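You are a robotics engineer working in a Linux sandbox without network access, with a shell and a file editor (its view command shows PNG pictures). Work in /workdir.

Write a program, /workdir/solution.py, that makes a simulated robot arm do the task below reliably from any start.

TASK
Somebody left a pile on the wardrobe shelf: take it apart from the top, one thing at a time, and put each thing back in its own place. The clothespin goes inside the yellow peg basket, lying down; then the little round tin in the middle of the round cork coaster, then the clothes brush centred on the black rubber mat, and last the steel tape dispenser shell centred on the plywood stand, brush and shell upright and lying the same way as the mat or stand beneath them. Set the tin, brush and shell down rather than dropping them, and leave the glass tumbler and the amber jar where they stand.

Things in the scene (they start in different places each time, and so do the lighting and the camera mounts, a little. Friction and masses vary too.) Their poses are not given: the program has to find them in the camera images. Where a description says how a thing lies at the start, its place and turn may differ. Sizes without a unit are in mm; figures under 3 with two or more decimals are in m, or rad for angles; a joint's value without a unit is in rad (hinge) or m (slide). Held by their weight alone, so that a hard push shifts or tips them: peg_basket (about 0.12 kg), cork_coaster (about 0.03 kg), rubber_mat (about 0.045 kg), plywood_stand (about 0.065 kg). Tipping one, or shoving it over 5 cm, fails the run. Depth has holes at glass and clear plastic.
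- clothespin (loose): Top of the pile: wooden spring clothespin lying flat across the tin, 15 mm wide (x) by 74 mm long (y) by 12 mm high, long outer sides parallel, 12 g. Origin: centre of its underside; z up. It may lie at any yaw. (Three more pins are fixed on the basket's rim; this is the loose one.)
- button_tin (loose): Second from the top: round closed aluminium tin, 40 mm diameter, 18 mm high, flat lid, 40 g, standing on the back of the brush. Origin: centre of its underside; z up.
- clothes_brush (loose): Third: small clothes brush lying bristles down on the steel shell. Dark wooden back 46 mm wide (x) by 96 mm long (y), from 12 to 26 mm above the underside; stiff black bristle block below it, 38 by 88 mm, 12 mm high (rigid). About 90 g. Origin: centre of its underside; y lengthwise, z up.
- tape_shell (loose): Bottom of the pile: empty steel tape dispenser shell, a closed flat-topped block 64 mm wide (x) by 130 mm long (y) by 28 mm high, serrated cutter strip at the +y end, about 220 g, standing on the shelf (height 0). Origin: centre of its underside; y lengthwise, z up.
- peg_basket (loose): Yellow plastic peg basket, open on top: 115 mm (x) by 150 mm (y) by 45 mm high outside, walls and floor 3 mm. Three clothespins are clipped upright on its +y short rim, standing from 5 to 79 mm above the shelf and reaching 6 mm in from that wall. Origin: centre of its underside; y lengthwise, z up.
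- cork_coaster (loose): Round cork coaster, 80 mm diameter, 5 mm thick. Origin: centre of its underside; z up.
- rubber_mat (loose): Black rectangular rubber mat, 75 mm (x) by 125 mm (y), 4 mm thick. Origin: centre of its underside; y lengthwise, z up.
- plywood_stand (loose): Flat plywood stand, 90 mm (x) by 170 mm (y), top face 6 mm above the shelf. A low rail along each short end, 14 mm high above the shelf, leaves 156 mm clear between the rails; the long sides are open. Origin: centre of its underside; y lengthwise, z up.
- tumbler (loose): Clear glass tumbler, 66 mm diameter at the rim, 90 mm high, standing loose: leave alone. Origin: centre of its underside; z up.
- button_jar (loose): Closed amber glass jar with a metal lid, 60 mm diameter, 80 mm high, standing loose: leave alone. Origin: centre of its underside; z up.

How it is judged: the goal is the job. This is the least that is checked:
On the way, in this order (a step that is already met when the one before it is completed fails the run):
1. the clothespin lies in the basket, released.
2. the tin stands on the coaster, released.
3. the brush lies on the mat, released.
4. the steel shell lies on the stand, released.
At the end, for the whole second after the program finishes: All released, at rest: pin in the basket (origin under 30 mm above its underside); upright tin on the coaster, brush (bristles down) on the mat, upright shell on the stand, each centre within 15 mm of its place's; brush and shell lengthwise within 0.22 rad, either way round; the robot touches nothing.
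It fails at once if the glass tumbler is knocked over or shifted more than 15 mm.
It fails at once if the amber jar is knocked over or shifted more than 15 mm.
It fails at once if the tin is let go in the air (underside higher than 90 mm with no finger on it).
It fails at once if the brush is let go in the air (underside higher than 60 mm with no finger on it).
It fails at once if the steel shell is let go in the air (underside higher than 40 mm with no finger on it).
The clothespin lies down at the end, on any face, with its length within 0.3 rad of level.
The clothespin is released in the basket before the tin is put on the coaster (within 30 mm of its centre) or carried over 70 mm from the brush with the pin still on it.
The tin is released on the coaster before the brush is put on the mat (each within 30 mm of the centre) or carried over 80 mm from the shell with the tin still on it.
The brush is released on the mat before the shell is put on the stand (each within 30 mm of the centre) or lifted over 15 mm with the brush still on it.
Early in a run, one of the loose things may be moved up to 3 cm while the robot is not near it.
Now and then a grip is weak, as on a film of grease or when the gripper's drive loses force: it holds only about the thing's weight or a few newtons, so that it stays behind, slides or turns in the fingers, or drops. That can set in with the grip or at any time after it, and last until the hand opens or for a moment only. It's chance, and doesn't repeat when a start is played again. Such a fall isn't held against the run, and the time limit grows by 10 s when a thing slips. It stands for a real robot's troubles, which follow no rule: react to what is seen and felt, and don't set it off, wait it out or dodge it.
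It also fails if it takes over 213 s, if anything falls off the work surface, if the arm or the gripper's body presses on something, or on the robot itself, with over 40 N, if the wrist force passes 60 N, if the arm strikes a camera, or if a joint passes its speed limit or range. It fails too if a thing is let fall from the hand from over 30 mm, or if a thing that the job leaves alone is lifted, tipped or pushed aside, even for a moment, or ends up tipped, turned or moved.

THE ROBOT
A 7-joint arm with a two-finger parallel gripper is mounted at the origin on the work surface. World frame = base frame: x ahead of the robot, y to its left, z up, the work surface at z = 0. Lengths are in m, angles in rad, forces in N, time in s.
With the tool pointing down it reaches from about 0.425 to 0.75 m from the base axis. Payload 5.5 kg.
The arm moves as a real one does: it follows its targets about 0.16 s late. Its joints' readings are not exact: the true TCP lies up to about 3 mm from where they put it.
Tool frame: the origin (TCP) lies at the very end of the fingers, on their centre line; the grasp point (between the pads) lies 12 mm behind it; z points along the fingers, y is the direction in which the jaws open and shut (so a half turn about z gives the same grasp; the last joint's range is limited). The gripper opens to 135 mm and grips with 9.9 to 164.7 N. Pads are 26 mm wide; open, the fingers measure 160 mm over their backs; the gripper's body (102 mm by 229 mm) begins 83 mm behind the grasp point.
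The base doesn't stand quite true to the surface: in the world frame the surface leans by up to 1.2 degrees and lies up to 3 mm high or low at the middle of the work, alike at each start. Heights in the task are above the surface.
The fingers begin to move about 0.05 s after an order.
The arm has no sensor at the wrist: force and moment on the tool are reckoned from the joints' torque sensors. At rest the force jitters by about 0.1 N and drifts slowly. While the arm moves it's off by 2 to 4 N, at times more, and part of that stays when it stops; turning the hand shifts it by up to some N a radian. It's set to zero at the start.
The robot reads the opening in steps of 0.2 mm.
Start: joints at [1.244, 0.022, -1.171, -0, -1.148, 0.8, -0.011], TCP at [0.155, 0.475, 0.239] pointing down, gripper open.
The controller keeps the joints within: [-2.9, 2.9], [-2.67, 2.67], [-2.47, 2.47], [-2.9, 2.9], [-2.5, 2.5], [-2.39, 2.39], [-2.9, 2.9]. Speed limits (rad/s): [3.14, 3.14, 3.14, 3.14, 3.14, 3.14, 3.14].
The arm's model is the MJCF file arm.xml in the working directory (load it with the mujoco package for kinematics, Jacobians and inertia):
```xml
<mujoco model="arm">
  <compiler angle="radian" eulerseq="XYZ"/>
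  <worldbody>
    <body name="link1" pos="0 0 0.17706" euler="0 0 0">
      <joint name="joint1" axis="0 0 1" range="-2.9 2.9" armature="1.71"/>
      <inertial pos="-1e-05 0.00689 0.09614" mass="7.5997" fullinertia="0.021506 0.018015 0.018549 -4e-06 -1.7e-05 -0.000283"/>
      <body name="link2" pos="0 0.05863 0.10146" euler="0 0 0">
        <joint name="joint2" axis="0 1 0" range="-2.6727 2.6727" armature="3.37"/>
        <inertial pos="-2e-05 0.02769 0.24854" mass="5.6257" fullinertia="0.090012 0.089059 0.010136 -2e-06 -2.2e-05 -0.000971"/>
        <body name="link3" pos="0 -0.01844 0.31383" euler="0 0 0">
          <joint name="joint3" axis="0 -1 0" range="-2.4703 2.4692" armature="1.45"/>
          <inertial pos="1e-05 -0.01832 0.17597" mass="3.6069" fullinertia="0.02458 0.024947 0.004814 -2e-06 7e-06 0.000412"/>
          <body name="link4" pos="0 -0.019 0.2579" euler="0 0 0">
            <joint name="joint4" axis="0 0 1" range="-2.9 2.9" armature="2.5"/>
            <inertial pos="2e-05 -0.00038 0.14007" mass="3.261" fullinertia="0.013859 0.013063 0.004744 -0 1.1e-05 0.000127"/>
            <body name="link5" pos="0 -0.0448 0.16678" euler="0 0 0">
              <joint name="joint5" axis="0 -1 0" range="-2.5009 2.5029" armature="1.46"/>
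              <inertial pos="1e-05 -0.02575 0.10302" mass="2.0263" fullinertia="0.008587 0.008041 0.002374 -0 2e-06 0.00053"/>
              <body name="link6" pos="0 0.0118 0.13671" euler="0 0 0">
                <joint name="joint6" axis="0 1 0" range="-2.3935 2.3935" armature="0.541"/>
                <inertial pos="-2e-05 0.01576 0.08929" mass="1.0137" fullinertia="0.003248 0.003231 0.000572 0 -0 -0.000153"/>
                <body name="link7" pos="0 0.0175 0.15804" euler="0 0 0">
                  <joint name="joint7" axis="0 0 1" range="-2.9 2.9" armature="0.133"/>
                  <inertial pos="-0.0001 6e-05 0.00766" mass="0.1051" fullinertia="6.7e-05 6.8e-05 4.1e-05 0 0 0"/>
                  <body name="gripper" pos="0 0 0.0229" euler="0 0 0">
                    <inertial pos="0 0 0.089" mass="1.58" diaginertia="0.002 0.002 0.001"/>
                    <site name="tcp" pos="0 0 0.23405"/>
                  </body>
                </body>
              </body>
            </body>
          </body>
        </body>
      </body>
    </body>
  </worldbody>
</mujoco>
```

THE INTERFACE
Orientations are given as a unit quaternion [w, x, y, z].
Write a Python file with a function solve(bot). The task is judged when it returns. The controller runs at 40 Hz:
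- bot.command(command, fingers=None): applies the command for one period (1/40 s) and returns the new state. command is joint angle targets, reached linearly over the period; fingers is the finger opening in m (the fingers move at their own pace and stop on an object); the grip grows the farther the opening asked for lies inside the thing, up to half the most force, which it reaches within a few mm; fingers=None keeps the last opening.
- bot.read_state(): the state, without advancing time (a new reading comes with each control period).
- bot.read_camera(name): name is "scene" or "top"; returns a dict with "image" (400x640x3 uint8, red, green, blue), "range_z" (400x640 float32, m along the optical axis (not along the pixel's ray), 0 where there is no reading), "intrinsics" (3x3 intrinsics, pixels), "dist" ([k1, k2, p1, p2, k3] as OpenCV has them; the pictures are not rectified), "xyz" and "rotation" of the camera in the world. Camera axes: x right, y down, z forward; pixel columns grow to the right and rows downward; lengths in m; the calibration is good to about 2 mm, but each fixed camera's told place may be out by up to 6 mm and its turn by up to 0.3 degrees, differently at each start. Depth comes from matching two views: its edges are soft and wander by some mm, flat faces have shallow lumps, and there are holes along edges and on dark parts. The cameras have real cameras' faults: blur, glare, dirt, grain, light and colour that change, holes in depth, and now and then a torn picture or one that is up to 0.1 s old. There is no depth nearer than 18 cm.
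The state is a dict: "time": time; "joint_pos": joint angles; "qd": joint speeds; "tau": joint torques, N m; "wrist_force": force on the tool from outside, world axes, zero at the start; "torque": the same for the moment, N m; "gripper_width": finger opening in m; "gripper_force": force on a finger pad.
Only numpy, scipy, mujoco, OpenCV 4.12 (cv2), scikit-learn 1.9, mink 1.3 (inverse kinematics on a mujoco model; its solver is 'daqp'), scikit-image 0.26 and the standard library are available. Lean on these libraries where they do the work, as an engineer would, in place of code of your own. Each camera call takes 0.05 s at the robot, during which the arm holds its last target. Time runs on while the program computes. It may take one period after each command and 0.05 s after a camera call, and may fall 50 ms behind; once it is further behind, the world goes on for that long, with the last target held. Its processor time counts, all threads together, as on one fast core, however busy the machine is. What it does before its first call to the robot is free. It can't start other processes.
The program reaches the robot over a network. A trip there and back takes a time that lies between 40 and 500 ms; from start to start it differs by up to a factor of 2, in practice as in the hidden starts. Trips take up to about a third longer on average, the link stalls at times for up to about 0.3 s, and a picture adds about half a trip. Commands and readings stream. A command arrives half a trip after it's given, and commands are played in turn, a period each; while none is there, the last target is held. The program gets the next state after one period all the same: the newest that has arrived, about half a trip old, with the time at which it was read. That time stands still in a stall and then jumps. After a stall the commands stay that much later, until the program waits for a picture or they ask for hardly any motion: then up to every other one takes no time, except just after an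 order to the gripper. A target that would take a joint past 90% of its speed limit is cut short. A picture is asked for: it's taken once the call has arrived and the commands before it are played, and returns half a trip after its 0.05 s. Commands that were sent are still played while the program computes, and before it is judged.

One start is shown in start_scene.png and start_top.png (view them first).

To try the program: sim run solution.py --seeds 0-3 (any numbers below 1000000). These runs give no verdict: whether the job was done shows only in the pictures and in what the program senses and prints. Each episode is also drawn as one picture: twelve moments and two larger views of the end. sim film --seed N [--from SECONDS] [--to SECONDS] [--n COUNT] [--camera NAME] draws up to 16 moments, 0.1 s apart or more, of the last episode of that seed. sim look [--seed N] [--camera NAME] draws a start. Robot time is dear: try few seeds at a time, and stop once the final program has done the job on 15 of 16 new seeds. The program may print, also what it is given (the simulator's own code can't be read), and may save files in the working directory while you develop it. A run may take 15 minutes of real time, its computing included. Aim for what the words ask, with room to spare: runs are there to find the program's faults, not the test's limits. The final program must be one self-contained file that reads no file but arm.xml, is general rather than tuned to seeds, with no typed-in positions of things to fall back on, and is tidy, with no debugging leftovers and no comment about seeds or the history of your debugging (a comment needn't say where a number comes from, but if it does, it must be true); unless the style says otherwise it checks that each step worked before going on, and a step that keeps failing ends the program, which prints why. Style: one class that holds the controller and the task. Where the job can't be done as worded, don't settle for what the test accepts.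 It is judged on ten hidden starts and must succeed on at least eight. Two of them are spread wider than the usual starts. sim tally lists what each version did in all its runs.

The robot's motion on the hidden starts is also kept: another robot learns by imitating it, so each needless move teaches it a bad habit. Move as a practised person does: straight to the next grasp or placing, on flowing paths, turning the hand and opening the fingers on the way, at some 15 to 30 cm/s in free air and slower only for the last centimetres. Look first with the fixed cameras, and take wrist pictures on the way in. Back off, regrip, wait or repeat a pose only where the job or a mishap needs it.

```bash
cd /workdir; ls -la; cat arm.xml | head -5; sim --help; nproc; python -V
```

View /workdir/start_scene.png

View /workdir/start_top.png

```text
total 560
drwxr-xr-x  3 agent agent   4096 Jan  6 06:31 .
drwxr-xr-x 23 root  root    4096 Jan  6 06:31 ..
-rw-r--r--  1 agent agent   2418 Jan  1  1970 arm.xml
drwxr-xr-x  2 agent agent   4096 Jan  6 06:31 pics
-rw-r--r--  1 agent agent 321088 Jan  1  1970 start_scene.png
-rw-r--r--  1 agent agent 230694 Jan  1  1970 start_top.png
<mujoco model="arm">
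  <compiler angle="radian" eulerseq="XYZ"/>
  <worldbody>
    <body name="link1" pos="0 0 0.17706" euler="0 0 0">
      <joint name="joint1" axis="0 0 1" range="-2.9 2.9" armature="1.71"/>
usage: sim [-h] {run,look,film,tally} ...

positional arguments:
  {run,look,film,tally}

options:
  -h, --help            show this help message and exit
4
Python 3.13.15
```

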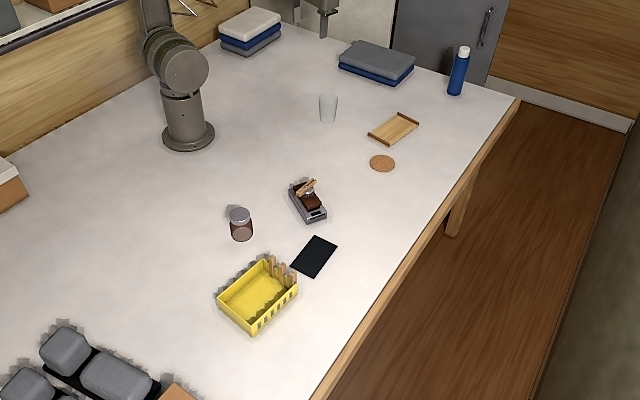

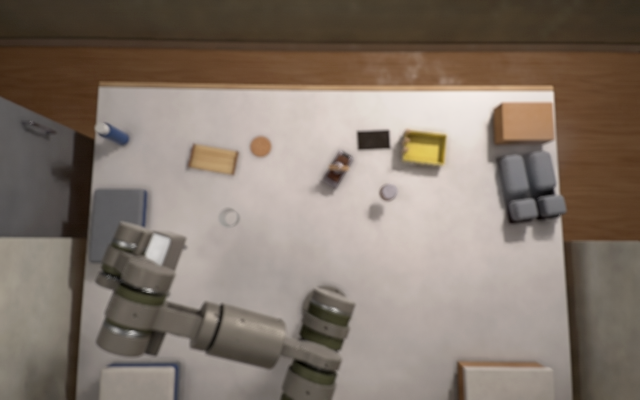

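```bash
cd /workdir; for c in run look film tally; do sim $c --help; done; ls pics; sim tally; pip list 2>/dev/null
```

```text
usage: sim run [-h] [--seeds SEEDS] [--film] program

positional arguments:
  program

options:
  -h, --help     show this help message and exit
  --seeds SEEDS
  --film
usage: sim look [-h] [--seed SEED] [--camera CAMERA]

options:
  -h, --help       show this help message and exit
  --seed SEED
  --camera CAMERA
usage: sim film [-h] [--seed SEED] [--from START] [--to STOP] [--n N]
                [--camera CAMERA]

options:
  -h, --help       show this help message and exit
  --seed SEED
  --from START
  --to STOP
  --n N
  --camera CAMERA
usage: sim tally [-h] [program]

positional arguments:
  program

options:
  -h, --help  show this help message and exit
no runs yet
```

```bash
cd /workdir; mkdir -p data; cat > cap.py <<'E'
import numpy as np, pickle, os, time
def solve(bot):
    out={'scene':[], 'top':[]}
    s=bot.read_state(); print(s)
    for i in range(6):
        for n in out:
            out[n].append(bot.read_camera(n)); print(n, round(bot.read_state()['time'],3), end='; ')
    k=len(os.listdir('/workdir/data'))
    pickle.dump(out,open('/workdir/data/c%d_%d.pkl'%(k,os.getpid()),'wb'))
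    print(k, os.getpid())
    for n in out:
        print({k:v for k,v in out[n][0].items() if k not in('image','range_z')})
E
time sim run cap.py --seeds 0-5; ls data pics
```

```text
seed 0: ran (5.97 s)
  peaks (forces smoothed over 0.04 s; joint_speed as a share of its limit): {'wrist_N': 0.04, 'joint_speed': 0.0}
  printed:
    {'time': 0.0, 'joint_pos': array([ 1.24359034e+00,  2.29703813e-02, -1.17155206e+00,  8.02425850e-05,
           -1.14815398e+00,  8.00175817e-01, -1.13795763e-02]), 'qd': array([-0.00106187, -0.00050449, -0.001136  ,  0.00025517,  0.0008653 ,
            0.00181458,  0.00020307]), 'tau': array([ -0.17663765, -52.10225199,  39.61015583,  -2.27297829,
             5.85257995,  -0.05438017,   0.05511801]), 'wrist_force': array([0., 0., 0.]), 'torque': array([-0.00175702, -0.0011365 , -0.00264283]), 'gripper_force': 0.0, 'gripper_width': 0.135135}
    scene 0.267; top 0.658; scene 1.042; top 1.433; scene 1.817; top 2.208; scene 2.617; top 3.0; scene 3.383; top 3.783; scene 4.175; top 4.558; 2 940
    {'intrinsics': array([[485. ,   0. , 310.5],
           [  0. , 485. , 179. ],
           [  0. ,   0. ,   1. ]]), 'dist': array([ 0.16, -0.22,  0.  ,  0.  ,  0.  ]), 'xyz': array([ 1.05777072, -0.82457883,  1.03613674]), 'rotation': array([-0.37471322,  0.88131091,  0.26305621, -0.11697223])}
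    {'intrinsics': array([[474.3,   0. , 326.2],
           [  0. , 474.3, 172.1],
           [  0. ,   0. ,   1. ]]), 'dist': array([ 0.16, -0.22,  0.  ,  0.  ,  0.  ]), 'xyz': array([0.25681145, 0.01713285, 1.76611139]), 'rotation': array([ 0.04774207, -0.70290545,  0.707464  , -0.05602957])}
seed 1: ran (7.76 s)
  peaks (forces smoothed over 0.04 s; joint_speed as a share of its limit): {'wrist_N': 0.04, 'joint_speed': 0.0}
  printed:
    {'time': 0.0, 'joint_pos': array([ 1.24360356e+00,  2.29824907e-02, -1.17157048e+00,  6.70901983e-05,
           -1.14815025e+00,  8.00210767e-01, -1.14056933e-02]), 'qd': array([-9.00823139e-04, -9.54798248e-05,  9.65198463e-04,  1.20792761e-03,
            1.00354149e-03,  9.78614940e-04,  5.18596600e-04]), 'tau': array([-1.68626732e-01, -5.20426431e+01,  3.96388120e+01, -2.20202060e+00,
            5.90567878e+00, -3.14861889e-02,  5.41847001e-02]), 'wrist_force': array([0., 0., 0.]), 'torque': array([ 0.00260797, -0.00596692,  0.00176537]), 'gripper_force': 0.0, 'gripper_width': 0.135135}
    scene 0.35; top 0.9; scene 1.433; top 1.958; scene 2.5; top 3.025; scene 3.583; top 4.108; scene 4.658; top 5.175; scene 5.758; top 6.283; 3 942
    {'intrinsics': array([[485. ,   0. , 310.5],
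           [  0. , 485. , 179. ],
           [  0. ,   0. ,   1. ]]), 'dist': array([ 0.16, -0.22,  0.  ,  0.  ,  0.  ]), 'xyz': array([ 1.06037585, -0.84639943,  0.99797871]), 'rotation': array([-0.38919359,  0.87629365,  0.25898048, -0.11647708])}
    {'intrinsics': array([[474.3,   0. , 326.2],
           [  0. , 474.3, 172.1],
           [  0. ,   0. ,   1. ]]), 'dist': array([ 0.16, -0.22,  0.  ,  0.  ,  0.  ]), 'xyz': array([0.23940899, 0.02792914, 1.78714308]), 'rotation': array([ 0.05144808, -0.69812423,  0.7119042 , -0.05628553])}
seed 2: ran (6.49 s)
  peaks (forces smoothed over 0.04 s; joint_speed as a share of its limit): {'wrist_N': 0.04, 'joint_speed': 0.0}
  printed:
    {'time': 0.0, 'joint_pos': array([ 1.24362134e+00,  2.29829430e-02, -1.17156199e+00,  7.90104094e-05,
           -1.14816463e+00,  8.00221368e-01, -1.13968874e-02]), 'qd': array([ 0.00072599,  0.00034394,  0.00043611, -0.00054773,  0.00086759,
            0.00041667,  0.00017816]), 'tau': array([-1.77713022e-01, -5.20973573e+01,  3.95497218e+01, -2.27362849e+00,
            5.86891044e+00, -5.03346037e-02, -9.35840821e-03]), 'wrist_force': array([0., 0., 0.]), 'torque': array([ 0.00065681,  0.00342662, -0.00186626]), 'gripper_force': 0.0, 'gripper_width': 0.135135}
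    scene 0.3; top 0.742; scene 1.167; top 1.592; scene 2.042; top 2.475; scene 2.892; top 3.325; scene 3.75; top 4.175; scene 4.633; top 5.067; 1 944
    {'intrinsics': array([[485. ,   0. , 310.5],
           [  0. , 485. , 179. ],
           [  0. ,   0. ,   1. ]]), 'dist': array([ 0.16, -0.22,  0.  ,  0.  ,  0.  ]), 'xyz': array([ 1.07700863, -0.81857405,  1.02174651]), 'rotation': array([-0.37166312,  0.88299942,  0.25824044, -0.12446055])}
    {'intrinsics': array([[474.3,   0. , 326.2],
           [  0. , 474.3, 172.1],
           [  0. ,   0. ,   1. ]]), 'dist': array([ 0.16, -0.22,  0.  ,  0.  ,  0.  ]), 'xyz': array([0.25086392, 0.04493964, 1.79221563]), 'rotation': array([-0.04323126,  0.71093551, -0.69907807,  0.06317921])}
seed 3: ran (5.65 s)
  peaks (forces smoothed over 0.04 s; joint_speed as a share of its limit): {'wrist_N': 0.04, 'joint_speed': 0.0}
  printed:
    {'time': 0.0, 'joint_pos': array([ 1.24360853e+00,  2.29805655e-02, -1.17157518e+00,  7.75088119e-05,
           -1.14813247e+00,  8.00203805e-01, -1.13927209e-02]), 'qd': array([ 1.51113934e-04,  5.61296643e-04, -4.41237675e-04, -2.91308826e-04,
            3.34014727e-04, -5.27462083e-04,  3.45372898e-05]), 'tau': array([-1.17194476e-01, -5.20719023e+01,  3.95808430e+01, -2.32806646e+00,
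            5.86736072e+00, -1.57361167e-02,  6.66253273e-02]), 'wrist_force': array([0., 0., 0.]), 'torque': array([-0.00173572, -0.00241296, -0.00368984]), 'gripper_force': 0.0, 'gripper_width': 0.135135}
    scene 0.258; top 0.608; scene 0.975; top 1.333; scene 1.717; top 2.075; scene 2.417; top 2.8; scene 3.183; top 3.525; scene 3.892; top 4.242; 0 946
    {'intrinsics': array([[485. ,   0. , 310.5],
           [  0. , 485. , 179. ],
           [  0. ,   0. ,   1. ]]), 'dist': array([ 0.16, -0.22,  0.  ,  0.  ,  0.  ]), 'xyz': array([ 1.07623914, -0.83400034,  1.02318928]), 'rotation': array([-0.37389643,  0.88089552,  0.26420823, -0.1200773 ])}
    {'intrinsics': array([[474.3,   0. , 326.2],
           [  0. , 474.3, 172.1],
           [  0. ,   0. ,   1. ]]), 'dist': array([ 0.16, -0.22,  0.  ,  0.  ,  0.  ]), 'xyz': array([0.2638984 , 0.02815167, 1.79324037]), 'rotation': array([-0.04341052,  0.71395831, -0.69719733,  0.04790562])}
seed 4: ran (6.79 s)
  peaks (forces smoothed over 0.04 s; joint_speed as a share of its limit): {'wrist_N': 0.04, 'joint_speed': 0.0}
  printed:
    {'time': 0.0, 'joint_pos': array([ 1.24360667e+00,  2.29830470e-02, -1.17156572e+00,  8.81037173e-05,
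           -1.14814749e+00,  8.00202904e-01, -1.14213945e-02]), 'qd': array([-2.78968993e-04, -5.37437965e-04, -7.29506638e-04,  5.14910235e-04,
            7.56407408e-04, -7.79692624e-05,  3.16817837e-05]), 'tau': array([-1.56321342e-01, -5.21455990e+01,  3.95590599e+01, -2.26269691e+00,
            5.84024390e+00,  2.81392675e-02, -2.37986507e-02]), 'wrist_force': array([0., 0., 0.]), 'torque': array([ 0.00685357, -0.00492252,  0.00735995]), 'gripper_force': 0.0, 'gripper_width': 0.135135}
    scene 0.325; top 0.775; scene 1.217; top 1.675; scene 2.125; top 2.55; scene 3.0; top 3.442; scene 3.917; top 4.475; scene 4.933; top 5.358; 4 3405
    {'intrinsics': array([[485. ,   0. , 310.5],
           [  0. , 485. , 179. ],
           [  0. ,   0. ,   1. ]]), 'dist': array([ 0.16, -0.22,  0.  ,  0.  ,  0.  ]), 'xyz': array([ 1.07380809, -0.80892264,  1.02257495]), 'rotation': array([-0.38051479,  0.87644537,  0.26639288, -0.12683394])}
    {'intrinsics': array([[474.3,   0. , 326.2],
           [  0. , 474.3, 172.1],
           [  0. ,   0. ,   1. ]]), 'dist': array([ 0.16, -0.22,  0.  ,  0.  ,  0.  ]), 'xyz': array([0.24048206, 0.01486298, 1.79066582]), 'rotation': array([-0.05384167,  0.70925611, -0.7007603 ,  0.05469778])}
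seed 5: ran (6.67 s)
  peaks (forces smoothed over 0.04 s; joint_speed as a share of its limit): {'wrist_N': 0.04, 'joint_speed': 0.0}
  printed:
    {'time': 0.0, 'joint_pos': array([ 1.24360952e+00,  2.29690364e-02, -1.17156915e+00,  5.73587773e-05,
           -1.14814498e+00,  8.00186302e-01, -1.14253965e-02]), 'qd': array([-0.00050073, -0.00102462,  0.00011101,  0.000238  ,  0.00081947,
           -0.00124638, -0.00060685]), 'tau': array([ -0.13145863, -52.16007703,  39.61369241,  -2.35550407,
             5.82948734,  -0.06513837,   0.0794435 ]), 'wrist_force': array([0., 0., 0.]), 'torque': array([-0.00057921,  0.00155035,  0.00248523]), 'gripper_force': 0.0, 'gripper_width': 0.135135}
    scene 0.308; top 0.767; scene 1.217; top 1.658; scene 2.117; top 2.567; scene 3.008; top 3.45; scene 3.908; top 4.35; scene 4.792; top 5.242; 5 3461
    {'intrinsics': array([[485. ,   0. , 310.5],
           [  0. , 485. , 179. ],
           [  0. ,   0. ,   1. ]]), 'dist': array([ 0.16, -0.22,  0.  ,  0.  ,  0.  ]), 'xyz': array([ 1.06403312, -0.83693333,  1.02210999]), 'rotation': array([-0.38093113,  0.8784843 ,  0.26547158, -0.1126128 ])}
    {'intrinsics': array([[474.3,   0. , 326.2],
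           [  0. , 474.3, 172.1],
           [  0. ,   0. ,   1. ]]), 'dist': array([ 0.16, -0.22,  0.  ,  0.  ,  0.  ]), 'xyz': array([0.24931786, 0.03967629, 1.77803054]), 'rotation': array([ 0.04308604, -0.7000945 ,  0.71031992, -0.05879536])}
6 run
data:
c0_946.pkl
c1_944.pkl
c2_940.pkl
c3_942.pkl
c4_3405.pkl
c5_3461.pkl

pics:

real	0m44.695s
user	0m0.055s
sys	0m0.019s
```

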